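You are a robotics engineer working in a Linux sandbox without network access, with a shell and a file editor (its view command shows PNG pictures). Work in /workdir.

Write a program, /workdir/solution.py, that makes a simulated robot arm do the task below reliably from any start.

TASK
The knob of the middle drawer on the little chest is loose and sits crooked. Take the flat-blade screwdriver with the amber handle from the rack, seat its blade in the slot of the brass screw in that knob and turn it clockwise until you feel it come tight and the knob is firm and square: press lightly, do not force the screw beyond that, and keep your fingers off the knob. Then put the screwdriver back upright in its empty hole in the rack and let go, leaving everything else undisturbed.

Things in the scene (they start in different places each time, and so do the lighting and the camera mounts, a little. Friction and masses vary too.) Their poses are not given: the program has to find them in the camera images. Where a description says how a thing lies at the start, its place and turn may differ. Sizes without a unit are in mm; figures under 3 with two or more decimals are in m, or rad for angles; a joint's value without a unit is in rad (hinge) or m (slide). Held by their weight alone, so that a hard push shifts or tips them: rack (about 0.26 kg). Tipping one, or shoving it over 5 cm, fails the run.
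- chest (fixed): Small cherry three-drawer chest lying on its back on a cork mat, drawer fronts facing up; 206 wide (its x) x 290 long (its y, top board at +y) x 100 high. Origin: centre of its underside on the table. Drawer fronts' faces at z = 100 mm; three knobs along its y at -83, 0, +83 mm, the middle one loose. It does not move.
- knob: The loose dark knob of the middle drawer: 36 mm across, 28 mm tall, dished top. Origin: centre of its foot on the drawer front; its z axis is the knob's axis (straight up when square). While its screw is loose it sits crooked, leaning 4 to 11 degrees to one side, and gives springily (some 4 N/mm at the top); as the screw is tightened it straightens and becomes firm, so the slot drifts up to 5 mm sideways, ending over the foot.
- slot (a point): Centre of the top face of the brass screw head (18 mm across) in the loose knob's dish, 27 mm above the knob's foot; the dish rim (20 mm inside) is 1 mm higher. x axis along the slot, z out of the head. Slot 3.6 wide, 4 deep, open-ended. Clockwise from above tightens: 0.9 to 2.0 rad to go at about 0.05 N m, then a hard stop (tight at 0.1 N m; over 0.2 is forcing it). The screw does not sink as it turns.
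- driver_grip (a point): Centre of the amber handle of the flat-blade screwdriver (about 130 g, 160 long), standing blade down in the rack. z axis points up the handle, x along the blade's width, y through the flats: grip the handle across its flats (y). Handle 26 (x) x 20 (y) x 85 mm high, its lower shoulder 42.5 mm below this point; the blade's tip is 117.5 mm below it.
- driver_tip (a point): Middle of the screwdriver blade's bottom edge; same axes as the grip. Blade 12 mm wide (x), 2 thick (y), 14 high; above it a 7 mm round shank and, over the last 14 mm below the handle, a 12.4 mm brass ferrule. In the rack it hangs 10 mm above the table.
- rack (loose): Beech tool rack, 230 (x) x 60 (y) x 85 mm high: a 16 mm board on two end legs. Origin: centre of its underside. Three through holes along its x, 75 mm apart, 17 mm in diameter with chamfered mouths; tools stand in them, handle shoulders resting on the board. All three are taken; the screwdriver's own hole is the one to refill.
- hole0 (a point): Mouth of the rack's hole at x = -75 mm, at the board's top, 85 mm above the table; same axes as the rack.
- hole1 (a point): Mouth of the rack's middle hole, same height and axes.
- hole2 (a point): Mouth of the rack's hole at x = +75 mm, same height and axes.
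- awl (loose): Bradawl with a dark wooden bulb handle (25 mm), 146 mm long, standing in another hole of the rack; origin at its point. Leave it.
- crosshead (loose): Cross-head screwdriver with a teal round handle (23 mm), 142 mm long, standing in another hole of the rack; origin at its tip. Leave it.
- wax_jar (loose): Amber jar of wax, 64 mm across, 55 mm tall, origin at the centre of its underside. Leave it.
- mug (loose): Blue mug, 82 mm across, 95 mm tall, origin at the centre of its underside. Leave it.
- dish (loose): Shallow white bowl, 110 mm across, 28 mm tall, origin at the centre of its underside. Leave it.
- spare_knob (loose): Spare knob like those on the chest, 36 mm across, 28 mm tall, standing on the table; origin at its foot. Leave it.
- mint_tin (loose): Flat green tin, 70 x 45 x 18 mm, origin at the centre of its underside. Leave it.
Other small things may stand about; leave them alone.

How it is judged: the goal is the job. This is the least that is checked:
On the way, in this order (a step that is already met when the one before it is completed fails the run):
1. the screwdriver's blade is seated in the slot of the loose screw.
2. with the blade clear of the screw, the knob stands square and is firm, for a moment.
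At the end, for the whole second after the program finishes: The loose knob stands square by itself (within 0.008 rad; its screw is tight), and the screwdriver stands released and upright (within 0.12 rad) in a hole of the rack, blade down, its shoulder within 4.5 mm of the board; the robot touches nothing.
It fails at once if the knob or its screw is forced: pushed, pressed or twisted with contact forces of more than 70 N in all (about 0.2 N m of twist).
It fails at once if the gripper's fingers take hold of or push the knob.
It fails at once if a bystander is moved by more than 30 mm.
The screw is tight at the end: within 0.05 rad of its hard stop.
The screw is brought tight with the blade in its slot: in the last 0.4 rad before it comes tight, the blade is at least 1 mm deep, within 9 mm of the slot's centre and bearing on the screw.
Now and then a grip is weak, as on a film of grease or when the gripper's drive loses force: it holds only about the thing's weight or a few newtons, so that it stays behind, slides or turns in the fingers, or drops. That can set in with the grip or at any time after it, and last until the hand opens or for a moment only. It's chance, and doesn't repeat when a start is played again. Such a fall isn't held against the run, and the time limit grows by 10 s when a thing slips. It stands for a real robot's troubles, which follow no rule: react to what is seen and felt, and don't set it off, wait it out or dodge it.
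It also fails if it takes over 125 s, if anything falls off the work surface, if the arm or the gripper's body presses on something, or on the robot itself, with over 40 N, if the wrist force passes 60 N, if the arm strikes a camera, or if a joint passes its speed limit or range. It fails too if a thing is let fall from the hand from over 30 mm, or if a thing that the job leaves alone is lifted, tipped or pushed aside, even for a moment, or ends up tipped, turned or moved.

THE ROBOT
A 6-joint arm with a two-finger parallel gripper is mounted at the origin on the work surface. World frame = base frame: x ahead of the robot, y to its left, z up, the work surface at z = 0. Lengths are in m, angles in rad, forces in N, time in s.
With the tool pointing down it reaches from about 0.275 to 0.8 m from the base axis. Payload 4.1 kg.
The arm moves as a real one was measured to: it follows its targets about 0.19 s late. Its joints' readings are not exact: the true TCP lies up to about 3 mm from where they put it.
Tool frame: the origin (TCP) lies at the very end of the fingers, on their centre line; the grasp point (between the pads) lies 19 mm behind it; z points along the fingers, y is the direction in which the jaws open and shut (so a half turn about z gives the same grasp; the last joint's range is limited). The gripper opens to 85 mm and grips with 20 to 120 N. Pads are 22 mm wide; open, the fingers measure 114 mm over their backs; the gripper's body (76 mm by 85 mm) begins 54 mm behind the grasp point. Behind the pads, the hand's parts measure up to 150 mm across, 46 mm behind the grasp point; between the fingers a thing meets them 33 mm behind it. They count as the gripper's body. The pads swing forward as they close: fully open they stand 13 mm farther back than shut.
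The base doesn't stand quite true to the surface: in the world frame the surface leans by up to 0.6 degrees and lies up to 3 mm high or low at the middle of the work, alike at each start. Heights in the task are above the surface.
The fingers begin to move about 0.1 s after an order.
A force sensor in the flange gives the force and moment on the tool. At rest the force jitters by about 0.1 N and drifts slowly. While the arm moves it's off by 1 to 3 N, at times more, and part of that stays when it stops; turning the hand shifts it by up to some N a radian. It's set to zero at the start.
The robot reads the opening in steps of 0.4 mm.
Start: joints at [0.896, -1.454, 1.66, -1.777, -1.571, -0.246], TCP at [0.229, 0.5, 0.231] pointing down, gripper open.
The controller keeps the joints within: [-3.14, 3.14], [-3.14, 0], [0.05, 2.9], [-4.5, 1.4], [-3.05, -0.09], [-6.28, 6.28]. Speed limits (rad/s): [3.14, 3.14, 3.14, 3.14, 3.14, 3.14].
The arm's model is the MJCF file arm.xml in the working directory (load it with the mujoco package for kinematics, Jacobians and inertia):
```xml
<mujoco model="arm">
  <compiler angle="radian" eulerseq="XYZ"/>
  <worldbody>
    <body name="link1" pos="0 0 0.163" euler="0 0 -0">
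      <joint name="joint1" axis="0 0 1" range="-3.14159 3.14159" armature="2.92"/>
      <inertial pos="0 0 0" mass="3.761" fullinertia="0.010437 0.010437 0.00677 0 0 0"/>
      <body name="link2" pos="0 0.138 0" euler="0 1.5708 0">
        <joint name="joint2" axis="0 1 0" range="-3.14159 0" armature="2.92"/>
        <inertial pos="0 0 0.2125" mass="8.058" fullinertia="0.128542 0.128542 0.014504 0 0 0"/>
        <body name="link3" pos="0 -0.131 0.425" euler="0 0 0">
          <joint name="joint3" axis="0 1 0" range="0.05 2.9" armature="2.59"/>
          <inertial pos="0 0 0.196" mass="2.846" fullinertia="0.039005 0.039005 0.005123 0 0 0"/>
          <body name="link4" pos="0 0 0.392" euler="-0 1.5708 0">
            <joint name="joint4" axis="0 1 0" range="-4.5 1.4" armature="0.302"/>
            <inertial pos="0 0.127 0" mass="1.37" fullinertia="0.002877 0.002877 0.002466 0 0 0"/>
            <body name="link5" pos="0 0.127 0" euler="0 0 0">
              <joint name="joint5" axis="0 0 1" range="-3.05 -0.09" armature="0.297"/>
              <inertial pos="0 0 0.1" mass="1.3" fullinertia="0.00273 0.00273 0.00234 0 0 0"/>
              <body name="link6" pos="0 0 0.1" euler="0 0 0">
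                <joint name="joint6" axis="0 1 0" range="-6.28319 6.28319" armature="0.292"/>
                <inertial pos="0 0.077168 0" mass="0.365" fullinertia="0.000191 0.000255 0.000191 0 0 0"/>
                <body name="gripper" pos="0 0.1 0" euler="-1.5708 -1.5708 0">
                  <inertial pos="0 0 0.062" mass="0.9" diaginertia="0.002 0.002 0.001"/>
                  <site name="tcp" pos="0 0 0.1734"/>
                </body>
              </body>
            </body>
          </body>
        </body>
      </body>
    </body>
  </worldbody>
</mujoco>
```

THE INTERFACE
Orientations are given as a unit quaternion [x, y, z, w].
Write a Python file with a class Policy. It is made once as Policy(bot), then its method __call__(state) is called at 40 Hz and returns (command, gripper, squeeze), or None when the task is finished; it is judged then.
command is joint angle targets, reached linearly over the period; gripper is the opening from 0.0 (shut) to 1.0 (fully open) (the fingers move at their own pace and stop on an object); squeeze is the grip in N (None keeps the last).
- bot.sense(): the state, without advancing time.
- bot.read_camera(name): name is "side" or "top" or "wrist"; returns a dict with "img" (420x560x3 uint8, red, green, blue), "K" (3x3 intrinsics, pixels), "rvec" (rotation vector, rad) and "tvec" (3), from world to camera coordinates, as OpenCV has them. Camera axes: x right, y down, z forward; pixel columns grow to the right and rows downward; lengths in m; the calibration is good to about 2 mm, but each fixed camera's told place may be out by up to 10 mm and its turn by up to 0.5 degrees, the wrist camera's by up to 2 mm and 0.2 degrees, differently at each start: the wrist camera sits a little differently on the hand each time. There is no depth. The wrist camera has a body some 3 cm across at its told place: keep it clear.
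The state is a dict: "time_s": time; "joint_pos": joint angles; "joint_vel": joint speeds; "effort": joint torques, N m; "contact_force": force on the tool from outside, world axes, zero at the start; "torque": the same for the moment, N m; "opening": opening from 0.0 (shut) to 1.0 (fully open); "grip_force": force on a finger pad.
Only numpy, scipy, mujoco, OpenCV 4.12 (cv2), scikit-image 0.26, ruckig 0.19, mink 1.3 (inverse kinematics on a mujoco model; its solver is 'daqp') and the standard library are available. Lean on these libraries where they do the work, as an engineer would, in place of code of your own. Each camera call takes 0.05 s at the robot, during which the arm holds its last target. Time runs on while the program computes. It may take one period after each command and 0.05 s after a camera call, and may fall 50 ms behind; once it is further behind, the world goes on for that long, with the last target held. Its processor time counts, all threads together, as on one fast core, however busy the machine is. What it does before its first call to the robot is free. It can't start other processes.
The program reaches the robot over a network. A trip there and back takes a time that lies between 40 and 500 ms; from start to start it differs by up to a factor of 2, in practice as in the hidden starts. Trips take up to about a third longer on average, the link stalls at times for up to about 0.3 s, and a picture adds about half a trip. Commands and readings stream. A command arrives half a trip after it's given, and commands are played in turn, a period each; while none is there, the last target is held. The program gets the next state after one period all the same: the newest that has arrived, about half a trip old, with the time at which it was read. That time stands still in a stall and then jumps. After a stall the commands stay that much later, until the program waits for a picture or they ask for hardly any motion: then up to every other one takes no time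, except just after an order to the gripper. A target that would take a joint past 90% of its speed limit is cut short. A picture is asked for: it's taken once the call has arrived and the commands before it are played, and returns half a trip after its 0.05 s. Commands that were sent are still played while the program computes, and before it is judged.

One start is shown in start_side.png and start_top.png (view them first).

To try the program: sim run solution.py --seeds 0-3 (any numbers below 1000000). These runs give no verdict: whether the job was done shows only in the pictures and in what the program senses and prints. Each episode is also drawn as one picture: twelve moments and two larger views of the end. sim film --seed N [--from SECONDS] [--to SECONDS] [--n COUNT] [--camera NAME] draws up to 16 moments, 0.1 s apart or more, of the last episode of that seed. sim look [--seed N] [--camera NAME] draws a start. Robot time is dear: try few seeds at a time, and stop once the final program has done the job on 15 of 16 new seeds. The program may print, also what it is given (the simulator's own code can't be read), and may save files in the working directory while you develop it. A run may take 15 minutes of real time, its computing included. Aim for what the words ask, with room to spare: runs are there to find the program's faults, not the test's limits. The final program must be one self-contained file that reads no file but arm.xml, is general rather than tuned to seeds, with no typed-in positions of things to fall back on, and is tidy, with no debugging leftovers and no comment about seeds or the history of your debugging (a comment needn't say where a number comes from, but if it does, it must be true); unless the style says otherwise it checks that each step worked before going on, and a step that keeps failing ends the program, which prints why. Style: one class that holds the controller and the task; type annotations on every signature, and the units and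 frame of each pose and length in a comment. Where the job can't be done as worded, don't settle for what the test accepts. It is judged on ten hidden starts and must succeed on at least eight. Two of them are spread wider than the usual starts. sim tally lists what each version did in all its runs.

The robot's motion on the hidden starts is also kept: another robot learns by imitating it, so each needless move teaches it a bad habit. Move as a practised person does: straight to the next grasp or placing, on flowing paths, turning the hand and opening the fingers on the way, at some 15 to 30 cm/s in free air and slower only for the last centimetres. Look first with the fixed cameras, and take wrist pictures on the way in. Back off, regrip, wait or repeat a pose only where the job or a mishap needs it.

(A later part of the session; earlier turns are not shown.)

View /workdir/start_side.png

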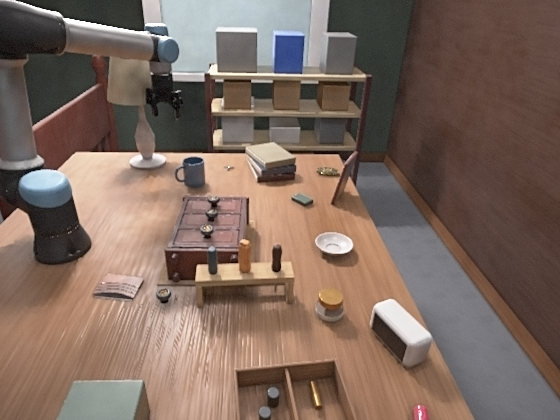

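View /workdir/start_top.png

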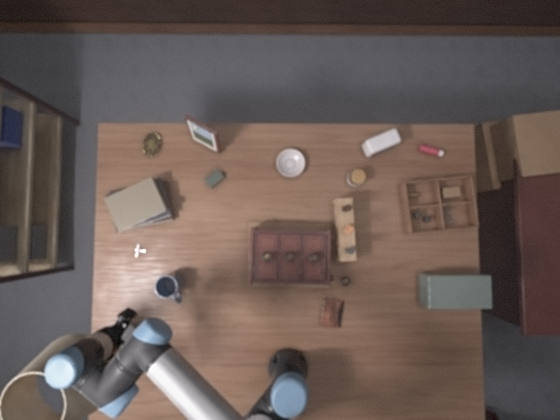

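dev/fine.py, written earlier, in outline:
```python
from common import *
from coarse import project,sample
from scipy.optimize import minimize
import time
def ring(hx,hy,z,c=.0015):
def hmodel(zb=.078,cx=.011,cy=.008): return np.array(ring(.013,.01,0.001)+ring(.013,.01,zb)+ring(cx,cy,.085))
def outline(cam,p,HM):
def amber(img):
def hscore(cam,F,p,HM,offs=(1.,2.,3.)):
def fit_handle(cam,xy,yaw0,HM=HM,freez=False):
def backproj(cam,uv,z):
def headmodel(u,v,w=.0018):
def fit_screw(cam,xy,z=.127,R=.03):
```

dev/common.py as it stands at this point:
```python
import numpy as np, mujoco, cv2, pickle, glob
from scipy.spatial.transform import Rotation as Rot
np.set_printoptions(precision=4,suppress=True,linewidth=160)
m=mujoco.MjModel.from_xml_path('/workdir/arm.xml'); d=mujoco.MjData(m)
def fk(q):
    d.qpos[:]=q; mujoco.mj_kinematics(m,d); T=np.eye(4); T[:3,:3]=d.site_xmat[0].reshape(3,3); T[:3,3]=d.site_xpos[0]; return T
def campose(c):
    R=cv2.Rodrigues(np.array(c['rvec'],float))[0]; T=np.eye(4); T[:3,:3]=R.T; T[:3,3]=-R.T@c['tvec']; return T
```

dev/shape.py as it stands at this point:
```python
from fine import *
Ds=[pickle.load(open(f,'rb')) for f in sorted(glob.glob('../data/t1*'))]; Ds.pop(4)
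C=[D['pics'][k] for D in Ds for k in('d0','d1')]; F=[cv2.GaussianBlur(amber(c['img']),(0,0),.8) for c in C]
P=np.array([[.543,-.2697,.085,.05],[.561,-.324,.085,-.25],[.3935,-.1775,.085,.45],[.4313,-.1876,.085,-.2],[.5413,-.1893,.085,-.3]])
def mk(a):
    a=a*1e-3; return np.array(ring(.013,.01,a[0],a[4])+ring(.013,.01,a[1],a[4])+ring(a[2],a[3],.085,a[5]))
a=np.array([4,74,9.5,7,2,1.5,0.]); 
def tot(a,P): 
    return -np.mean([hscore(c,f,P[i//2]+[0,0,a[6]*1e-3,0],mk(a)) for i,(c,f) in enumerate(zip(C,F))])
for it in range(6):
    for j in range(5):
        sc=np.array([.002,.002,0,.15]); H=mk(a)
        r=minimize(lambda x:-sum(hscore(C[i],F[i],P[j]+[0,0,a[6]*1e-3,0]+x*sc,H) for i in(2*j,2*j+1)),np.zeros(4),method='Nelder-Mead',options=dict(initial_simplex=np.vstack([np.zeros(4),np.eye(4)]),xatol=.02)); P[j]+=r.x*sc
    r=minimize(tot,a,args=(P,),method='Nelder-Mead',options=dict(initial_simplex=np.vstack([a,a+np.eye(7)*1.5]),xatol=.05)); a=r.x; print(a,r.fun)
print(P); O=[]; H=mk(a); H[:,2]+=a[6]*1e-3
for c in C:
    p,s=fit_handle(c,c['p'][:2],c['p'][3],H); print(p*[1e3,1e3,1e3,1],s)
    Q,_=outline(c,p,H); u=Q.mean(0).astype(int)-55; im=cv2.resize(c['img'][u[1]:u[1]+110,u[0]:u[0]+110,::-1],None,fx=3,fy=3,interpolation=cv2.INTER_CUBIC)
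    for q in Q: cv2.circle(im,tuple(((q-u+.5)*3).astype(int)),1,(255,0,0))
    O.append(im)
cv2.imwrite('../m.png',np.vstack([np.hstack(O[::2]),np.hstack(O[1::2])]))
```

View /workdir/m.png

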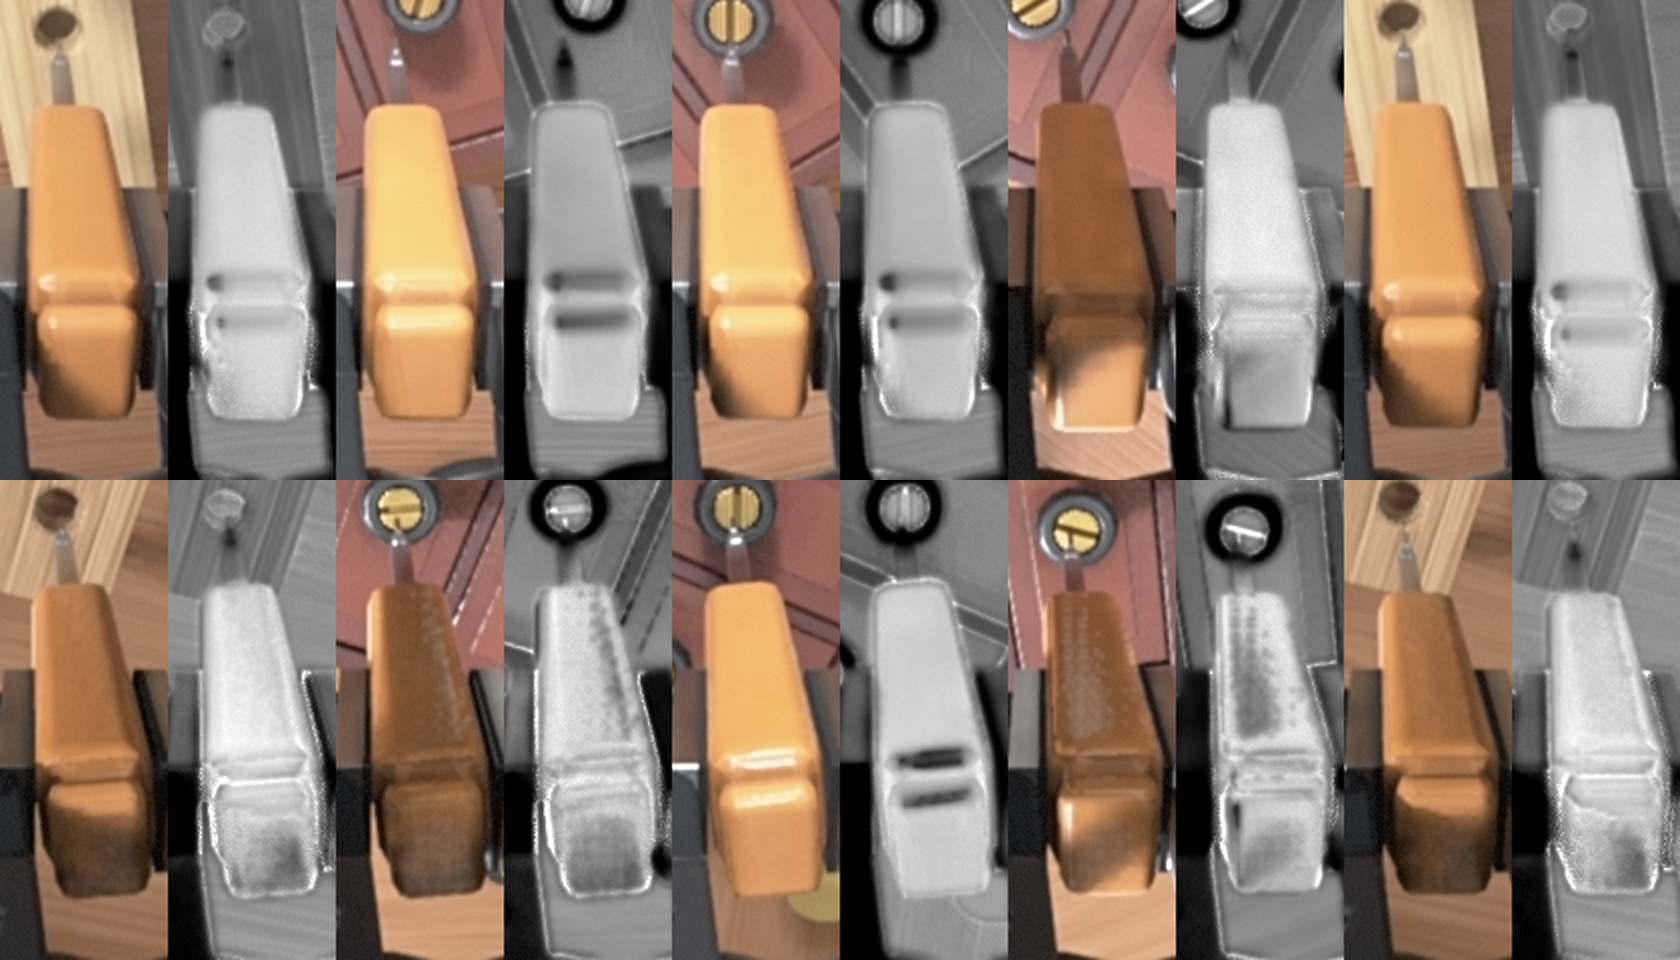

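```bash
cd /workdir/dev; cat > a9.py <<'E'
from fine import *
M=np.load('mount.npy'); Mi=np.linalg.inv(M);O=[]
for f in sorted(glob.glob('../data/t2*')):
    D=pickle.load(open(f,'rb')); a=[]
    for k in('lift','k0','k1','k2','k3','k6','h'):
        c=D['pics'][k]; cam=dict(K=c['K'],rvec=cv2.Rodrigues(Mi[:3,:3])[0].ravel(),tvec=Mi[:3,3])
        Z,Y=np.meshgrid(np.linspace(.15,-.0,600),np.arange(-120,120)*1.e-4,indexing='ij'); uv=project(cam,np.stack([0*Y,Y,Z],-1))
        W=cv2.remap(c['img'],uv[...,0],uv[...,1],cv2.INTER_CUBIC)[...,::-1].copy(); W[::10,110:131:10]=(255,0,0); W[::10,120]=0; a.append(W)
    O.append(np.hstack(a))
cv2.imwrite('../m.png',np.vstack(O))
E
python a9.py
```

View /workdir/m.png

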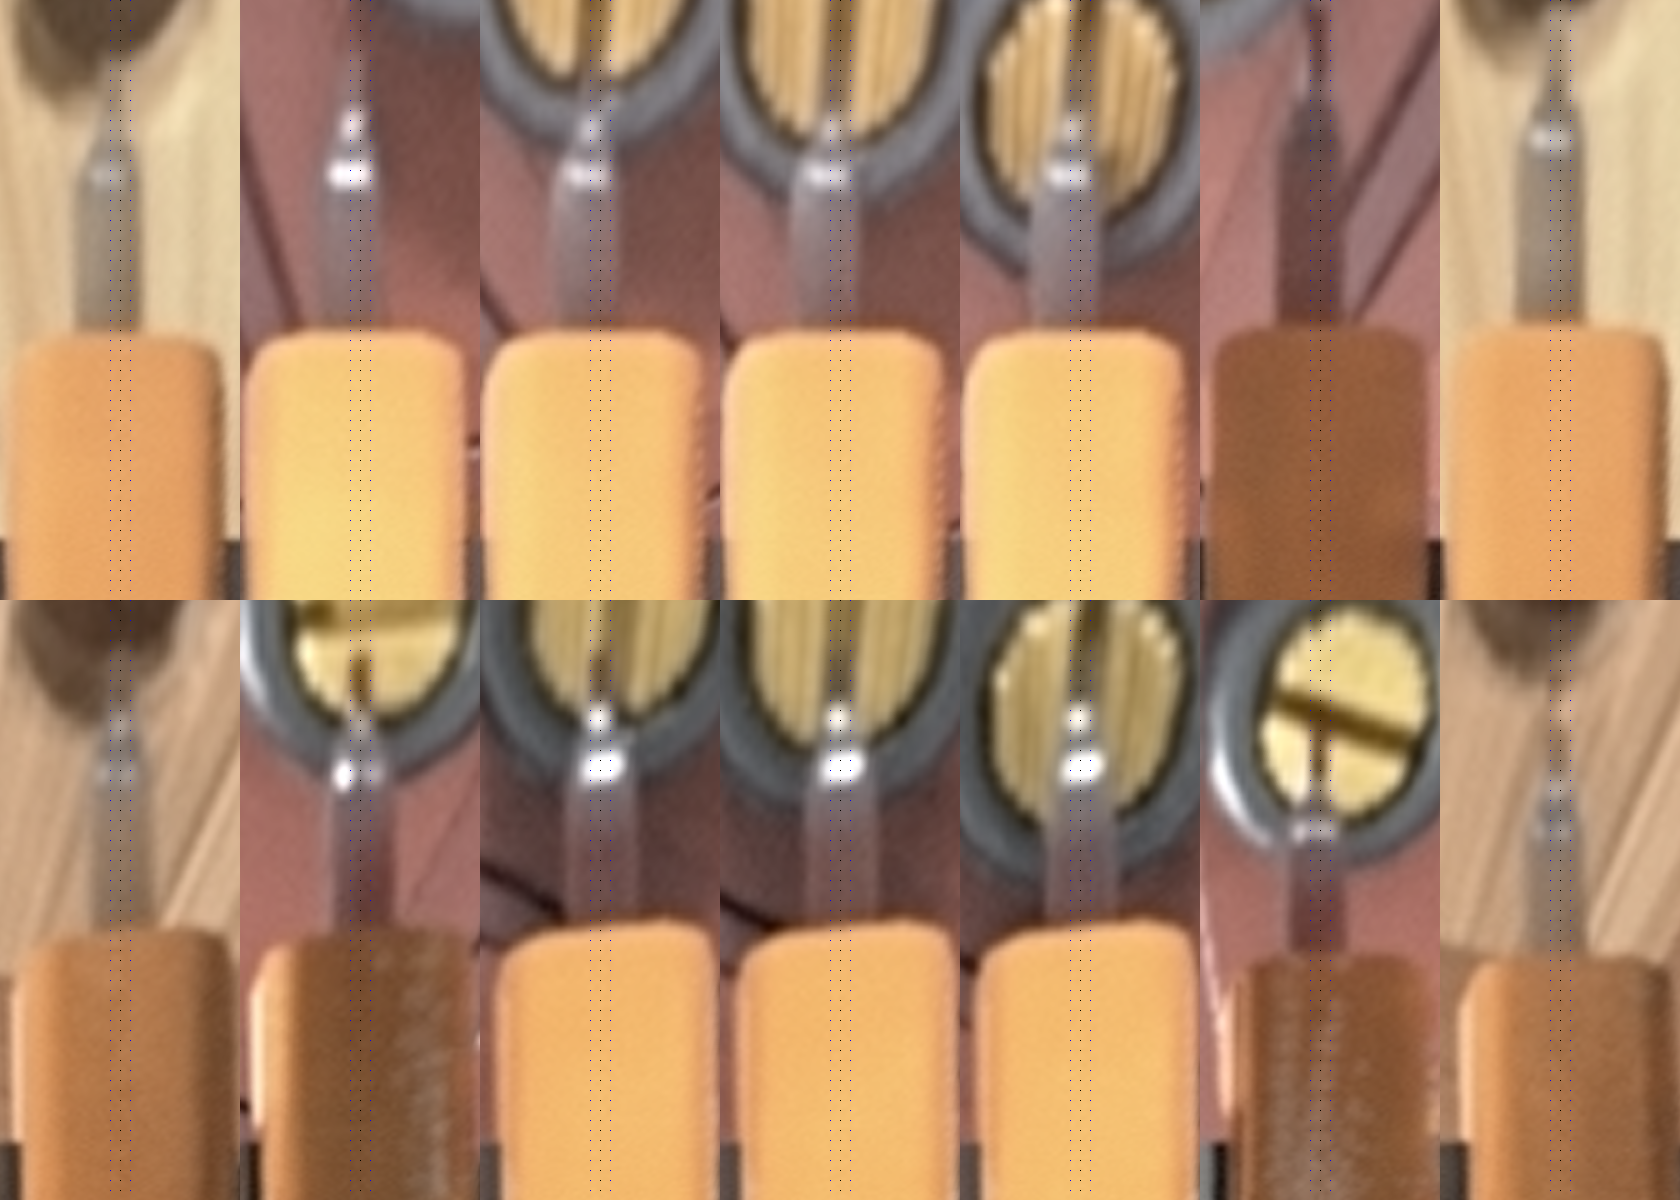

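```bash
cd /workdir; cat > solution.py <<'E'
"""Tighten the loose drawer knob with the flat-blade screwdriver and put the screwdriver back.

Lengths are in m, angles in rad, forces in N, moments in N m and times in s.
World frame: the robot's base. Tool frame: origin at the TCP, z along the fingers, y across the jaws.
The hand always points down, so a hand pose is [x, y, z, yaw]: the TCP and the heading of the tool's
x axis, world frame. A shot is a camera's dict: "img", "K", "rvec", "tvec".
"""
from collections import deque
from collections.abc import Callable, Generator
from typing import Any

import cv2
import mujoco
import numpy as np
from scipy.ndimage import gaussian_filter, uniform_filter1d
from scipy.optimize import least_squares, minimize

Array = np.ndarray
Shot = dict[str, Any]
Steps = Generator[None, None, Any]  # yields once per control period

DT = 0.025  # s, control period

# Heights above the work surface, m.
DRAWER_Z = 0.100
SCREW_Z = 0.127
BOARD_Z = 0.085
CAP_Z = 0.169  # top edges of the racked screwdriver's handle
VIEW_Z = 0.205  # TCP, when the empty hand looks at something
GRASP_Z = 0.124  # TCP, when the hand grips the racked screwdriver
CARRY_Z = 0.185  # blade's tip, clear of the racked tools

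# Sizes, m.
CHEST_SIZE = (0.206, 0.290)
RACK_SIZE = (0.230, 0.060)
KNOB_PITCH = 0.083
HOLE_PITCH = 0.075
HOLE_RADIUS = 0.0085
HEAD_RADIUS = 0.009
SLOT_WIDTH = 0.0036
SLOT_DEPTH = 0.004
HANDLE_HALF_WIDTH = 0.013
HANDLE_THICKNESS = 0.020
SHANK_RADIUS = 0.0035
SHAFT_LENGTH = 0.075  # from the handle's shoulder to the blade's tip
STROKE = 0.085  # the jaws' full opening
# The handle's cross-sections: height above its shoulder, half width, half thickness, corner cut.
HANDLE_SECTIONS = ((0.004, 0.013, 0.010, 0.004), (0.071, 0.013, 0.010, 0.004), (0.084, 0.0106, 0.0072, 0.002))

# Places on the tool's z axis, m, tool frame.
FLANGE_Z = -0.1734
PADS_Z = -0.019
SHOULDER_Z = GRASP_Z - BOARD_Z  # of the held handle

FAST = 0.28  # m/s, in free air
NEAR = 0.15  # m/s, close to things
CREEP = 0.002  # m/s, feeling for a contact
SPIN = 1.5  # rad/s, of the hand in free air
AJAR = 0.55  # the jaws' opening around the handle, as a share of the stroke
SQUEEZE = 80.0  # N
PRESS = 4.0  # N, of the blade on the screw
WRIST_INERTIA = 0.293  # kg m^2, about the last joint


class Policy:
    """The controller and the task. The task is a generator that is advanced once per period."""

    def __init__(self, bot: Any) -> None:
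        self.model = mujoco.MjModel.from_xml_path("arm.xml")
        self.data = mujoco.MjData(self.model)
        self.bot = bot
        self.state = bot.sense()
        self.joints = np.array(self.state["joint_pos"])  # rad, the last targets
        rotation, position = self._forward(self.joints)
        self.hand = np.r_[position, np.arctan2(rotation[1, 0], rotation[0, 0])]  # commanded hand pose
        self.jaws = 1.0  # commanded opening, as a share of the stroke
        self.stale = 0  # periods since the last new reading
        self.wrenches: deque[Array] = deque(maxlen=12)  # newest [force, moment] readings, tool frame
        self.in_air = True
        self.air_wrenches: list[Array] = []  # all those read with nothing touched
        self.zero = np.zeros(6)  # the reading that counts as no load
        self.lever = np.zeros(3)  # m, tool axes: from the flange to where the sensor's error acts
        self.mount: Shot = {}  # the wrist camera, posed in the tool frame
        self.knobs = np.zeros((3, 3))  # m, world: the three screw heads
        self.slot_yaw = 0.0  # rad, world
        self.hole = np.zeros(4)  # m and rad, world: mouth of the screwdriver's hole, and a hand yaw there
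        self.tip = np.zeros(3)  # m, tool frame: the held blade's tip, as the wrist camera sees it
        self.blade_turn = 0.0  # rad, about the tool's z: how the handle is turned in the fingers
        self.first_hold: Array | None = None  # m, tool frame: x of the handle's two ends when lifted
        self.shank_sights: list[tuple[float, float]] = []  # the shank's y (m, tool frame) and its contrast
        self.steps = self._task()

    def __call__(self, state: dict[str, Any]) -> tuple[Array, float, float] | None:
        self._take_in(state)
        try:
            next(self.steps)
        except StopIteration:
            return None
        except RuntimeError as reason:
            print(f"Stopped: {reason}.")
            return None
        self.joints = self._inverse(self.hand)
        return self.joints, self.jaws, SQUEEZE

    # ------------------------------------------------------------------ the task

    def _task(self) -> Steps:
        yield from self._survey()
        yield from self._pick()
        yield from self._aim()
        yield from self._seat()
        yield from self._turn()
        yield from self._withdraw()
        yield from self._put_back()

    def _survey(self) -> Steps:
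        """Find the chest and the rack from above, and look at the screws on the way to the rack."""
        self.mount = self._in_tool_frame(self.bot.read_camera("wrist"))
        top = self.bot.read_camera("top")
        chest, self.hole = self._find_chest(top), self._find_rack(top)
        along = self._axes(chest[2])[:, 1] * KNOB_PITCH
        self.knobs = np.r_[chest[:2], SCREW_Z] + np.outer([-1, 0, 1], along)
        self.jaws = AJAR
        yield from self._glide([(np.r_[chest[:2], VIEW_Z, chest[2]], FAST)])
        shot = yield from self._look(0.1)
        lean = self._see_knobs(shot, 0.035)
        print('lean', lean, np.linalg.norm(lean), self.knobs, self.slot_yaw, np.linalg.norm(self.knobs[0]-self.knobs[2]))
        self.hole[:2] += self.knobs[1, :2] - chest[:2]  # the top camera's error is much the same there

    def _pick(self) -> Steps:
        yield from self._glide([(np.r_[self.hole[:2], VIEW_Z, self.hole[3]], FAST)])
        shot = yield from self._look(0.15)
        handle = self._find_handle(shot)
        self.hole = handle
        above = np.r_[handle[:2], 0.175, handle[3]]
        yield from self._glide([(above, NEAR), (np.r_[handle[:2], GRASP_Z, handle[3]], NEAR)])
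        yield from self._hold(0.1)
        self.in_air = False
        self.jaws = 0.0
        for _ in range(80):
            yield
            if self.state["grip_force"] > 0.5 * SQUEEZE:
                break
        self.tip = np.array([0.0, 0.0, SHOULDER_Z + SHAFT_LENGTH])
        self.first_hold = None
        yield from self._glide([(self._over(np.r_[handle[:2], CARRY_Z], handle[3]), NEAR)])
        self.in_air = True
        shot = yield from self._look(0.0)
        self._see_driver(shot)

    def _aim(self) -> Steps:
        yaw = self._nearest_half_turn(self.slot_yaw, self.hole[3] + 0.9)
        back = -0.012 * self._axes(yaw)[:, 0]
        yield from self._glide([(self._over(np.r_[self.knobs[1, :2] + back[:2], CARRY_Z - 0.01], yaw), FAST),
                                (self._over(self.knobs[1] + back + [0, 0, 0.03], yaw), NEAR)])
        shot = yield from self._look(0.25)
        self._see_driver(shot)
        self.knobs[1], self.slot_yaw = self._find_screw(shot, self.knobs[1], 0.01)
        print('screw', self.knobs[1], self.slot_yaw)

    def _seat(self) -> Steps:
        yaw = self._nearest_half_turn(self.slot_yaw, self.hand[3]) + self.blade_turn
        self._tare()
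        yield from self._glide([(self._over(self.knobs[1] + [0, 0, 0.012], yaw), 0.06),
                                (self._over(self.knobs[1] + [0, 0, 0.004], yaw), 0.03)])
        self.in_air = False
        yield from self._hold(0.3)
        yield from self._feel_down(0.016)
        print('touch', self._forward(self.state['joint_pos'])[1][2] - self.tip[2])

    def _turn(self) -> Steps:
        start = self.hand[3]
        while start - self.hand[3] < 2.4:
            force, twist = self._load(4)
            if twist > 0.095:
                break
            if self.stale < 3:
                self.hand[3] -= 0.1 * DT
                self._comply(force, PRESS)
            yield
        print('turned', start - self.hand[3])
        yield from self._hold(1.5)

    def _withdraw(self) -> Steps:
        eased = self.hand + [0, 0, 0, 0.1]
        up = eased + [0, 0, 0.02, 0]
        view = self._over(np.r_[self.knobs[1, :2] - 0.012 * self._axes(self.hole[3])[:2, 0], CARRY_Z], self.hole[3])
        yield from self._glide([(eased, NEAR), (up, 0.05), (view, NEAR)])
        shot = yield from self._look(0.1)
        self._see_driver(shot)
        lean = self._see_knobs(shot, 0.01)
        print('lean', lean, np.linalg.norm(lean), self.slot_yaw)

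    def _put_back(self) -> Steps:
        yaw = self.hole[3]
        yield from self._glide([(self._over(np.r_[self.hole[:2], CARRY_Z], yaw), FAST),
                                (self._over(self.hole[:3] + [0, 0, 0.055], yaw), NEAR)])
        shot = yield from self._look(0.15)
        self._see_driver(shot)
        hole = self._find_hole(shot)
        print('hole', (hole - self.hole[:3]) * 1e3)
        self._tare()
        yield from self._glide([(self._over(hole + [0, 0, 0.03], yaw), NEAR), (self._over(hole + [0, 0, 0.006], yaw), 0.1),
                                (self._over(hole - [0, 0, 0.006], yaw), 0.015),
                                (self._over(hole - [0, 0, SHAFT_LENGTH - 0.018], yaw), 0.08),
                                (self._over(hole - [0, 0, SHAFT_LENGTH - 0.003], yaw), 0.02)])
        yield from self._feel_down(0.012)
        print('seated', self._forward(self.state['joint_pos'])[1][2])
        self.jaws = AJAR
        while self.state["opening"] < 0.35:
            yield
        yield from self._glide([(np.r_[self.hand[:2], VIEW_Z, yaw], NEAR)])
        shot = yield from self._look(0.0)
        print('end', self._find_handle(shot) - self.hole)

    # ------------------------------------------------------------------ motion

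    def _glide(self, legs: list[tuple[Array, float]], stop: Callable[[], bool] | None = None) -> Steps:
        """Move through (hand pose, speed in m/s) legs on one rounded path. True unless `stop` cut it short."""
        poses = np.array([self.hand] + [pose for pose, _ in legs])
        change = np.diff(poses, axis=0)
        lengths = np.linalg.norm(change[:, :3], axis=1)
        times = np.cumsum(np.r_[0.0, np.maximum(lengths / [v for _, v in legs], abs(change[:, 3]) / SPIN)])
        window = np.hanning(18)
        ticks = np.arange(1 - len(window), np.ceil(times[-1] / DT) + len(window)) * DT
        path = [np.convolve(np.interp(ticks, times, axis), window / window.sum(), "valid") for axis in poses.T]
        for pose in np.transpose(path)[2:-1]:
            if stop is not None and stop():
                return False
            self.hand = pose.copy()
            yield
        return True

    def _hold(self, seconds: float) -> Steps:
        for _ in range(round(seconds / DT)):
            yield

    def _look(self, settle: float) -> Steps:
        """Take a wrist picture after the arm has had `settle` seconds to catch up."""
        yield from self._hold(settle)
        return self.bot.read_camera("wrist")

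    def _feel_down(self, reach: float) -> Steps:
        """Creep down by at most `reach` m, giving way sideways. True if something bears the screwdriver."""
        floor = self.hand[2] - reach
        while self.hand[2] > floor:
            force, _ = self._load(3)
            if -force[2] > 2.0:
                return True
            if self.stale < 3:
                self._comply(force, None)
                self.hand[2] -= CREEP * DT
            yield
        return False

    def _comply(self, force: Array, press: float | None) -> None:
        """Give way for one period to `force` on the blade (tool frame), pressing down with `press` if given."""
        velocity = np.r_[2.0e-4 * force[:2], 0.0 if press is None else 6.0e-5 * (force[2] + press)]  # m/s
        self.hand[:3] += self._axes(self.hand[3]) @ np.clip(velocity, -0.002, 0.002) * DT

    def _over(self, place: Array, yaw: float) -> Array:
        """The hand pose that puts the blade's tip at `place` (world)."""
        return np.r_[place - self._axes(yaw) @ self.tip, yaw]

    @staticmethod
    def _axes(yaw: float) -> Array:
        """The tool's axes in the world frame, as columns."""
        c, s = np.cos(yaw), np.sin(yaw)
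        return np.array([[c, s, 0.0], [s, -c, 0.0], [0.0, 0.0, -1.0]])

    @staticmethod
    def _nearest_half_turn(angle: float, wanted: float) -> float:
        """`angle` plus the number of half turns that brings it closest to `wanted`."""
        return wanted + (angle - wanted + np.pi / 2) % np.pi - np.pi / 2

    def _forward(self, joints: Array) -> tuple[Array, Array]:
        """The tool's axes and the TCP, world frame."""
        self.data.qpos[:] = joints
        mujoco.mj_kinematics(self.model, self.data)
        return self.data.site_xmat[0].reshape(3, 3).copy(), self.data.site_xpos[0].copy()

    def _inverse(self, hand: Array) -> Array:
        """The joint angles for a hand pose near the last one."""
        joints, jacobian = self.joints.copy(), np.zeros((6, 6))
        for _ in range(3):
            rotation, position = self._forward(joints)
            mujoco.mj_comPos(self.model, self.data)
            mujoco.mj_jacSite(self.model, self.data, jacobian[:3], jacobian[3:], 0)
            turn = rotation.T @ self._axes(hand[3])
            error = np.r_[hand[:3] - position, rotation @ (turn - turn.T)[[2, 0, 1], [1, 2, 0]] / 2]
            joints += np.linalg.solve(jacobian, error)
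        return joints

    # ------------------------------------------------------------------ touch

    def _take_in(self, state: dict[str, Any]) -> None:
        self.stale = self.stale + 1 if state["time_s"] == self.state["time_s"] else 0
        self.state = state
        if self.stale == 0 or not self.wrenches:
            rotation, _ = self._forward(state["joint_pos"])
            self.wrenches.append(np.r_[state["contact_force"] @ rotation, state["torque"] @ rotation])
            if self.in_air:
                self.air_wrenches.append(self.wrenches[-1])

    def _tare(self) -> None:
        """Take the present reading as no load, and learn the sensor's error from the moves so far.

        The error grows as the hand turns, and behaves like a force at one point near the flange.
        """
        fx, fy, _, mx, my, mz = uniform_filter1d(np.array(self.air_wrenches), 8, axis=0).T
        sideways = np.c_[fy, -fx]
        self.lever[:2] = np.linalg.solve(sideways.T @ sideways + 5.0 * np.eye(2), sideways.T @ mz)
        self.lever[2] = (fx @ my - fy @ mx) / (fx @ fx + fy @ fy + 5.0)
        self.zero = np.mean(list(self.wrenches)[-1:], axis=0)

    def _load(self, count: int) -> tuple[Array, float]:
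        """Force on the blade (tool frame) and twist against a clockwise turn, over the newest readings.

        Sideways forces come from the moments, in which the long screwdriver outweighs the sensor's error.
        """
        wrench = np.mean(list(self.wrenches)[-count:], axis=0) - self.zero
        moment = wrench[3:] - np.cross(self.lever, wrench[:3])
        arm = np.array([0.0, 0.0, self.tip[2] - FLANGE_Z]) - self.lever
        force = np.array([moment[1] + arm[0] * wrench[2], arm[1] * wrench[2] - moment[0], arm[2] * wrench[2]]) / arm[2]
        return force, float(np.cross(arm, force)[2] - moment[2])

    # ------------------------------------------------------------------ camera geometry

    @staticmethod
    def _project(shot: Shot, points: Array) -> Array:
        """Pixels of `points` (..., 3), given in the frame in which the shot is posed."""
        rays = (points @ cv2.Rodrigues(shot["rvec"])[0].T + shot["tvec"]) @ shot["K"].T
        return (rays[..., :2] / rays[..., 2:]).astype(np.float32)

    @staticmethod
    def _on_level(shot: Shot, pixels: Array, z: float) -> Array:
        """The points (..., 3) at height `z` that are seen at `pixels` (..., 2)."""
        rotation = cv2.Rodrigues(shot["rvec"])[0]
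        eye = -shot["tvec"] @ rotation
        rays = np.concatenate([pixels, np.ones_like(pixels[..., :1])], -1) @ np.linalg.inv(shot["K"]).T @ rotation
        return eye + rays * (z - eye[2]) / rays[..., 2:]

    @staticmethod
    def _read(image: Array, pixels: Array) -> Array:
        """The image's values at a 2-D array of pixels."""
        pixels = pixels.astype(np.float32)
        return cv2.remap(image.astype(np.float32, copy=False), pixels[..., 0], pixels[..., 1], cv2.INTER_LINEAR,
                         borderMode=cv2.BORDER_REPLICATE)

    @staticmethod
    def _patch(centre: Array, yaw: float, step: float, half: int) -> Array:
        """A level square grid of points about `centre`; its first index runs along the heading `yaw`."""
        u, v = np.mgrid[-half:half + 1, -half:half + 1] * step
        c, s = np.cos(yaw), np.sin(yaw)
        return centre + np.stack([u * c - v * s, u * s + v * c, 0 * u], -1)

    def _in_tool_frame(self, shot: Shot) -> Shot:
        """The calibration of a wrist shot taken at rest, posed in the tool frame."""
        axes, tcp = self._forward(self.joints)
        rotation = cv2.Rodrigues(shot["rvec"])[0]
        return {"K": shot["K"], "rvec": cv2.Rodrigues(rotation @ axes)[0], "tvec": rotation @ tcp + shot["tvec"]}

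    # ------------------------------------------------------------------ the top camera

    def _plan_view(self, shot: Shot, image: Array, z: float) -> tuple[Array, Array]:
        """`image` laid out at height `z` over the table ahead of the robot in 5 mm cells, and the cells' places."""
        cells = self._patch(np.array([0.55, 0.0, z]), 0.0, 0.005, 125)[50:-50]
        return self._read(image, self._project(shot, cells)), cells

    def _match_rectangle(self, plan: Array, cells: Array, size: tuple[float, float], yaws: Array) -> Array:
        """How much a rectangle stands out from its surround, by yaw and cell; zero out of the arm's reach."""
        scores = []
        for yaw in yaws:
            local = abs(self._patch(np.zeros(3), -yaw, 0.005, 42)[..., :2])
            outside = (local - np.divide(size, 2)).max(-1) / 0.005
            inner = np.clip(0.5 - outside, 0, 1)
            surround = np.clip(4.5 - outside, 0, 1) - inner
            scores.append(cv2.filter2D(plan, -1, inner / inner.sum() - surround / surround.sum()))
        return np.array(scores) * (cells[..., 0] > 0.24) * (np.hypot(cells[..., 0], cells[..., 1]) < 0.82)

    def _find_chest(self, shot: Shot) -> Array:
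        """The chest's [x, y, yaw], world frame: a cherry-coloured rectangle."""
        red, green, blue = np.log(shot["img"] + 8.0).transpose(2, 0, 1)
        plan, cells = self._plan_view(shot, np.minimum(red + blue - 2 * green, red - green), DRAWER_Z)
        yaws = np.radians(np.arange(-90, 90, 5))
        scores = self._match_rectangle(plan, cells, CHEST_SIZE, yaws)
        if scores.max() < 0.05:
            raise RuntimeError("the chest is not to be seen")
        k, i, j = np.unravel_index(scores.argmax(), scores.shape)
        return np.r_[cells[i, j, :2], yaws[k]]

    def _find_rack(self, shot: Shot) -> Array:
        """[x, y, z, yaw] of the screwdriver's hole, world frame: a pale board with an amber, a teal and a dark spot."""
        red, green, blue = np.log(shot["img"] + 8.0).transpose(2, 0, 1)
        beech = green - 2 * np.maximum(red + blue - 2 * green, -0.1) + 2 * np.minimum(red - blue - 0.25, 0)
        plan, cells = self._plan_view(shot, beech, BOARD_Z)
        yaws = np.radians(np.arange(-90, 90, 5))
        boards = self._match_rectangle(plan, cells, RACK_SIZE, yaws)
        k, i, j = np.nonzero(boards > 0.3 * boards.max())
        offsets = np.array([[-1], [0], [1]]) * HOLE_PITCH / 0.005
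        rows = np.clip(np.rint(i + offsets * np.cos(yaws[k])).astype(int), 0, plan.shape[0] - 1)
        columns = np.clip(np.rint(j + offsets * np.sin(yaws[k])).astype(int), 0, plan.shape[1] - 1)
        spots = []
        for colour, z in ((2.5 * red - green - blue, 0.15), (blue - 1.5 * red, 0.125), (-green, 0.125)):
            view, _ = self._plan_view(shot, colour, z)
            spot = cv2.dilate(gaussian_filter(view, 1) - gaussian_filter(view, 4), np.ones((2, 2)))
            spots.append(np.clip(spot[rows, columns], 0, 0.3))
        amber, teal, dark = spots
        others = np.maximum(np.roll(teal, 1, 0) * np.roll(dark, 2, 0), np.roll(teal, 2, 0) * np.roll(dark, 1, 0))
        scores = (np.minimum(boards[k, i, j], 0.35) * amber * others) ** 0.25
        if scores.size == 0 or scores.max() < 0.12:
            raise RuntimeError("the rack with its tools is not to be seen")
        hole, n = np.unravel_index(scores.argmax(), scores.shape)
        return np.r_[cells[rows[hole, n], columns[hole, n]], yaws[k[n]]]

    # ------------------------------------------------------------------ the wrist camera

    def _see_knobs(self, shot: Shot, reach: float) -> Array:
        """Locate the three screws; return the middle one's offset (m, world x and y) from over its foot."""
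        self.knobs[1], self.slot_yaw = self._find_screw(shot, self.knobs[1], reach)
        for n in (0, 2):
            self.knobs[n], _ = self._find_screw(shot, self.knobs[n], reach)
        return (self.knobs[1] - self.knobs[::2].mean(0))[:2]

    def _find_screw(self, shot: Shot, near: Array, reach: float) -> tuple[Array, float]:
        """Centre (m) and slot heading (rad), world frame, of the brass head within `reach` m of `near`."""
        image = shot["img"].astype(np.float32)
        brass = np.minimum(image[..., 0], image[..., 1]) - image[..., 2]
        cells = self._patch(near, 0.0, 0.0005, round(reach / 0.0005) + 26)
        radius = np.linalg.norm(self._patch(np.zeros(3), 0.0, 0.0005, 26), axis=-1)
        disc, ring = radius < HEAD_RADIUS, (radius > 0.010) & (radius < 0.013)
        kernel = (disc / disc.sum() - ring / ring.sum()).astype(np.float32)
        match = cv2.matchTemplate(self._read(brass, self._project(shot, cells)), kernel, cv2.TM_CCORR)
        centre = cells[26:, 26:][np.unravel_index(match.argmax(), match.shape)]

        pixels = np.rint(self._project(shot, centre)) + np.mgrid[-30:31, -30:31].transpose(1, 2, 0)
        places = (self._on_level(shot, pixels, SCREW_Z) - centre)[..., :2]
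        close = np.linalg.norm(places, axis=-1) < 0.0115
        places = places[close] * 1e3
        values = self._read(image @ np.float32([1, 1, -1]), pixels)[close]

        def misfit(guess: Array) -> Array:
            """Residuals of a slotted disc: centre (mm), heading (rad) and scale."""
            local = (places - guess[:2]) / guess[3]
            across = abs(local @ [-np.sin(guess[2]), np.cos(guess[2])])
            head = 0.5 + 0.5 * np.tanh((HEAD_RADIUS * 1e3 - np.hypot(*local.T)) / 0.8)
            slot = 0.5 + 0.5 * np.tanh((SLOT_WIDTH * 500 - across) / 0.8)
            parts = np.c_[np.ones_like(head), head, head * slot]
            return parts @ np.linalg.lstsq(parts, values, rcond=None)[0] - values

        starts = [np.array([0.0, 0.0, heading, 1.0]) for heading in np.arange(18) * np.pi / 18]
        fit = least_squares(misfit, min(starts, key=lambda guess: np.var(misfit(guess))), max_nfev=15)
        print('  screwfit', match.max(), 1 - np.var(fit.fun) / np.var(values), fit.x[3])
        return centre + np.r_[fit.x[:2] * 1e-3, 0.0], float(fit.x[2])

    def _handle_outline(self, shot: Shot, pose: Array) -> tuple[Array, Array]:
        """Pixels on the outline of an upright handle with its shoulder at `pose`, and the outward normals."""
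        corners = np.array([[sx * a, sy * b, -z] for z, hx, hy, cut in HANDLE_SECTIONS
                            for sx in (-1, 1) for sy in (-1, 1) for a, b in ((hx, hy - cut), (hx - cut, hy))])
        hull = cv2.convexHull(self._project(shot, corners @ self._axes(pose[3]) + pose[:3]))[:, 0]
        sides = np.roll(hull, -1, axis=0) - hull
        lengths = np.hypot(*sides.T)
        ends = np.cumsum(lengths)
        along = (np.arange(120) + 0.5) / 120 * ends[-1]
        k = np.searchsorted(ends, along)
        heading = sides[k] / lengths[k, None]
        return hull[k] + heading * (along - ends[k] + lengths[k])[:, None], heading[:, ::-1] * [1, -1]

    def _find_handle(self, shot: Shot) -> Array:
        """[x, y, z, yaw] of the racked handle's shoulder, world frame."""
        image = shot["img"].astype(np.float32)
        logs = np.log(image + 4)
        amber = logs @ np.float32([1.2, -0.6, -0.6]) + (image[..., 0] - image[..., 2]) / 250
        amber = cv2.GaussianBlur(amber, (0, 0), 0.8)

        def contrast(pose: Array, gap: float) -> float:
            pixels, normals = self._handle_outline(shot, pose)
            steps = gap * np.arange(1, 4)[:, None, None] * normals
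            return np.tanh((self._read(amber, pixels - steps) - self._read(amber, pixels + steps)).mean(0) / 0.3).mean()

        def refine(pose: Array, gap: float, turn: float) -> Array:
            scale = np.array([[0.002, 0, 0, 0], [0, 0.002, 0, 0], [0, 0, 0, turn]])
            options = {"initial_simplex": np.eye(4, 3, -1), "xatol": 0.05, "fatol": 2e-3}
            best = minimize(lambda x: -contrast(pose + x @ scale, gap), np.zeros(3), method="Nelder-Mead", options=options)
            return pose + best.x @ scale

        guesses = []
        for yaw in self.hole[3] + np.arange(-4, 4) * np.pi / 8:
            pixels, _ = self._handle_outline(shot, np.r_[self.hole[:3], yaw])
            middle = pixels.mean(0)
            shape = cv2.fillConvexPoly(np.zeros((161, 161), np.float32), np.rint(pixels - middle + 80).astype(np.int32), 1)
            inner, outer = shape - cv2.erode(shape, np.ones((15, 15))), cv2.dilate(shape, np.ones((11, 11))) - shape
            window = cv2.getRectSubPix(amber, (301, 301), tuple(map(float, middle)))
            match = cv2.matchTemplate(window, inner / inner.sum() - outer / outer.sum(), cv2.TM_CCORR)
            _, score, _, shift = cv2.minMaxLoc(match)
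            waist = self._project(shot, self.hole[:3] + [0, 0, 0.05]) + shift - 70
            guesses.append((score, np.r_[self._on_level(shot, waist, BOARD_Z + 0.05)[:2], BOARD_Z, yaw]))
        guesses.sort(key=lambda guess: -guess[0])
        pose = max((refine(refine(guess, 2, 0.15), 1, 0.15) for _, guess in guesses[:4]), key=lambda p: contrast(p, 1))

        # The outline tells the yaw only roughly; the straight edges of the handle's top tell it well.
        u, v = abs(np.mgrid[-60:61, -60:61]) * 0.00025
        top = ((u < 0.0075) & (v < 0.0085)) | ((u < 0.0125) & (v < 0.0045))
        turns = np.linspace(-0.4, 0.4, 161)
        for _ in range(2):
            cells = self._patch(np.r_[pose[:2], CAP_Z], pose[3], 0.00025, 60)
            du, dv = np.gradient(cv2.GaussianBlur(self._read(logs, self._project(shot, cells)), (0, 0), 2), axis=(0, 1))
            edges = ((du + 1j * dv) ** 2).sum(-1)[top]
            votes = np.exp(-0.5 * ((np.angle(edges ** 2) / 4 - turns[:, None]) / 0.07) ** 2) @ np.sqrt(abs(edges))
            pose[3] += turns[votes.argmax()]
        pose[3] = self._nearest_half_turn(pose[3], self.hole[3])
        print('  handle', pose, contrast(pose, 1), refine(pose, 1, 0.0) - pose)
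        return refine(pose, 1, 0.0)

    def _find_hole(self, shot: Shot) -> Array:
        """The empty hole's mouth (m, world), from the rim on the camera's side, which hides a dark bore."""
        bore = np.r_[self.hole[:2], BOARD_Z - 0.002]
        cells = self._patch(bore, self.hand[3], 0.00025, 84)
        view = self._read(np.log(shot["img"][..., 1] + 8.0), self._project(shot, cells))
        u, v = np.mgrid[-44:45, -44:45] * 0.00025
        beyond = np.hypot(u, v) - HOLE_RADIUS
        kernel = beyond * np.exp(-0.5 * (beyond / 0.0008) ** 2) * (u > -0.001)
        kernel = np.where(kernel > 0, kernel / kernel[kernel > 0].sum(), -kernel / kernel[kernel < 0].sum())
        match = cv2.matchTemplate(view, kernel.astype(np.float32), cv2.TM_CCORR)
        print('  holefit', match.max())
        return np.r_[cells[44:, 44:][np.unravel_index(match.argmax(), match.shape)][:2], BOARD_Z]

    def _see_driver(self, shot: Shot) -> None:
        """Update the pose of the held screwdriver from the two ends of its handle and the sides of its shank."""
        image = shot["img"].astype(np.float32)
        logs = np.log(image + 16)
        richness = (image[..., 0] - image[..., 2]) / (image[..., 0] + image[..., 2] + 30)
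        colours = np.dstack([logs, richness])

        def end_of_handle(x: float, z: float, low: float, high: float, side: int) -> tuple[float, float, float]:
            """Find the handle's edge across the level `z`: its x, its slant and its contrast."""
            y, offset = np.meshgrid(np.linspace(-0.005, 0.005, 11), np.arange(low, high, 0.00015), indexing="ij")
            best = (0.0, 0.0, -np.inf)
            for slant in np.arange(-0.3, 0.31, 0.015):
                points = np.stack([x + side * offset + slant * y, y + self.tip[1], z + 0 * y], -1)
                strip = self._read(colours, self._project(self.mount, points))
                sharp = np.linalg.norm(strip[:, 23:-17, :3] - strip[:, 17:-23, :3], axis=-1).mean(0)
                rich = uniform_filter1d(strip[..., 3].mean(0), 14)
                score = np.sqrt(sharp) * np.clip(rich[8:-32] - rich[32:-8], 0.01, 0.1) * np.clip(rich[8:-32] - 0.2, 0, 0.1) * 100
                if score.max() > best[2]:
                    best = (x + side * offset[0, 20 + score.argmax()], slant, score.max())
            return best

        lower = end_of_handle(HANDLE_HALF_WIDTH, SHOULDER_Z - 0.001, -0.015, 0.025, 1)
        upper = end_of_handle(-0.0106, SHOULDER_Z - 0.084, -0.02, 0.012, -1)
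        z, y = np.meshgrid(SHOULDER_Z + np.linspace(0.032, 0.056, 16), np.arange(-75, 76) * 1e-4, indexing="ij")
        profile = self._read(logs, self._project(self.mount, np.stack([0 * y, y, z], -1))).mean(0)
        edges = np.linalg.norm(profile[8:] - profile[:-8], axis=1)
        both = np.sqrt(edges[68:] * edges[:-68])
        self.shank_sights.append((y[0, 38 + both.argmax()], both.max()))
        self.tip[1] = np.average([s[0] for s in self.shank_sights], weights=[s[1] ** 2 for s in self.shank_sights])
        print('  driver', np.multiply(lower, [1e3, 1, 1]), np.multiply(upper, [1e3, 1, 1]), np.multiply(self.shank_sights[-1], [1e3, 1]), self.state['opening'] * 85, self.state['grip_force'])
E
cat > dev/wrap.py <<'E'

import pickle as _pk, time as _time, os as _os
np.set_printoptions(precision=4,suppress=True,linewidth=200)
_Base=Policy
class _Bot:
    def __init__(s,bot,o): s.b=bot; s.o=o
    def sense(s): return s.b.sense()
    def read_camera(s,n):
        c=s.b.read_camera(n); o=s.o; d=dict(c); d.update(p=o.hand.copy(),hole=o.hole.copy(),knobs=o.knobs.copy(),tip=o.tip.copy(),i=len(o._log),tag=o._tag(),name=n); o._pics.append(d); return c
class Policy(_Base):
    def __init__(s,bot):
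        s._log=[]; s._pics=[]; s._ex=[]; s._id=_time.time_ns(); super().__init__(_Bot(bot,s))
    def _tag(s):
        g=s.steps; n=[]
        while g is not None and hasattr(g,'gi_code'):
            n.append(g.gi_code.co_name.strip('_'))
            try: g=g.gi_yieldfrom
            except Exception: break
        n=[x for x in n if x not in('task','glide','hold','look')]
        return n[-1] if n else ''
    def _dump(s):
        _pk.dump(dict(log=s._log,pics=s._pics,ex=s._ex,mount=s.mount),open(f'/workdir/data/RUN_{s._id}.pkl','wb'))
    def __call__(s,st):
        try: r=super().__call__(st)
        except BaseException: s._dump(); raise
        s._log.append((s._tag(),s.hand.copy(),s.jaws,st)); f,t=s._load(1); s._ex.append(np.r_[f,t])
        if r is None or (DUMP and len(s._log)%8==0 and s._tag()=='turn' and abs(t)>.085): s._dump()
        if r is None: print('id',s._id)
        return r
DUMP=False
E
cat > dev/go.sh <<'E'
# usage: go.sh name seeds
cd /workdir; (cat solution.py; sed "s/RUN_/$1_/" dev/wrap.py) > dev/logged.py; sim run dev/logged.py --seeds $2
E
cat > dev/off.py <<'E'
import sys,os; os.chdir('/workdir'); sys.path.insert(0,'/workdir')
from common import *
import solution,time
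class B:
    def sense(s): return dict(joint_pos=np.array([ 0.895896, -1.4535  ,  1.660008, -1.777296, -1.5708  , -0.246108]),time_s=0,opening=.23,grip_force=80)
def pol():
    P=solution.Policy(B()); P.mount=P._in_tool_frame(pickle.load(open(sorted(glob.glob('data/p0*'))[0],'rb'))['wrist']); return P
if __name__=='__main__':
  for f in sorted(glob.glob('data/t2*')):
    D=pickle.load(open(f,'rb'))['pics']; P=pol(); t=time.time(); print(P._find_chest(D['top'])); P.hole=P._find_rack(D['top']); print(P.hole,time.time()-t); t=time.time(); P.hole=P._find_handle(D['d0']); print(time.time()-t)
    for k in('lift','k0','k1','k2','k3','k6','h'): t=time.time(); P._see_driver(D[k])
    print(time.time()-t); P.hand=D['h']['p']
    print(P._find_hole(D['h'])-P.hole[:3],P._find_hole(D['lift'])-P.hole[:3],P._find_screw(D['k1'],np.r_[D['k1']['p'][:2],.127],.01))
E
cd dev; python off.py
```

```text
[0.46   0.08   0.3491]
[ 0.555  -0.305   0.085   0.0873] 0.4069240093231201
  handle [ 0.561  -0.3253  0.085  -0.1884] 0.6575153 [ 0. -0.  0.  0.]
0.19741320610046387
  driver [11.5    -0.06    0.4982] [-10.25    0.      0.685] [-1.2     0.3042] 19.55 80
  driver [11.8    -0.015   0.5899] [-9.65   -0.03    0.5664] [-3.7     0.0835] 19.55 80
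  driver [11.8     0.015   0.7551] [-10.25    -0.015    0.5126] [-1.8     0.0866] 19.55 80
  driver [11.8     0.015   0.7347] [-10.25    -0.03     0.4622] [-1.7     0.1464] 19.55 80
  driver [11.8     0.015   0.7537] [-10.1     -0.03     0.4815] [-1.6     0.2734] 19.55 80
  driver [12.1     0.      0.5181] [-11.6     -0.045    0.3475] [-1.      0.4126] 19.55 80
  driver [12.25   -0.03    0.5173] [-11.9      0.       0.7745] [-1.      0.3765] 19.55 80
0.04108572006225586
  holefit 0.47941923
  holefit 0.45561177
  screwfit 43.38789 0.942678659398792 1.010921165878767
[0.0007 0.0014 0.    ] [0.0007 0.0012 0.    ] (array([0.4678, 0.0686, 0.127 ]), 2.8691473515664514)
[ 0.63    0.035  -0.3491]
[ 0.4   -0.17   0.085  0.   ] 0.4106781482696533
  handle [ 0.3936 -0.1776  0.085   0.4513] 0.5196856 [0.     0.0001 0.     0.    ]
0.1652989387512207
  driver [11.8     0.06    0.5012] [ 3.4    -0.015   0.2097] [0.2   0.187] 19.55 80
  driver [11.95    0.075   0.4768] [5.35   0.21   0.1579] [0.4    0.2596] 19.55 80
  driver [12.4     0.075   0.9621] [-9.05  0.09  0.41] [0.1    0.2751] 19.55 80
  driver [12.4    0.105  0.938] [-9.2     0.135   0.3972] [0.1    0.2758] 19.55 80
  driver [12.4     0.105   0.9623] [-9.35   0.09   0.371] [0.1    0.2893] 19.55 80
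  driver [27.1    -0.21    0.8782] [-8.6     0.09    0.3171] [0.4    0.0612] 19.55 80
  driver [9.55  0.    0.479] [ 4.15   -0.195   0.2348] [-0.5     0.1469] 19.55 80
0.0373077392578125
  holefit 0.56308025
  holefit 0.57472694
  screwfit 42.723892 0.8728648784294821 1.0264577730475322
[0.0002 0.0019 0.    ] [0.     0.0016 0.    ] (array([0.6247, 0.0302, 0.127 ]), 1.6409941059785937)
```

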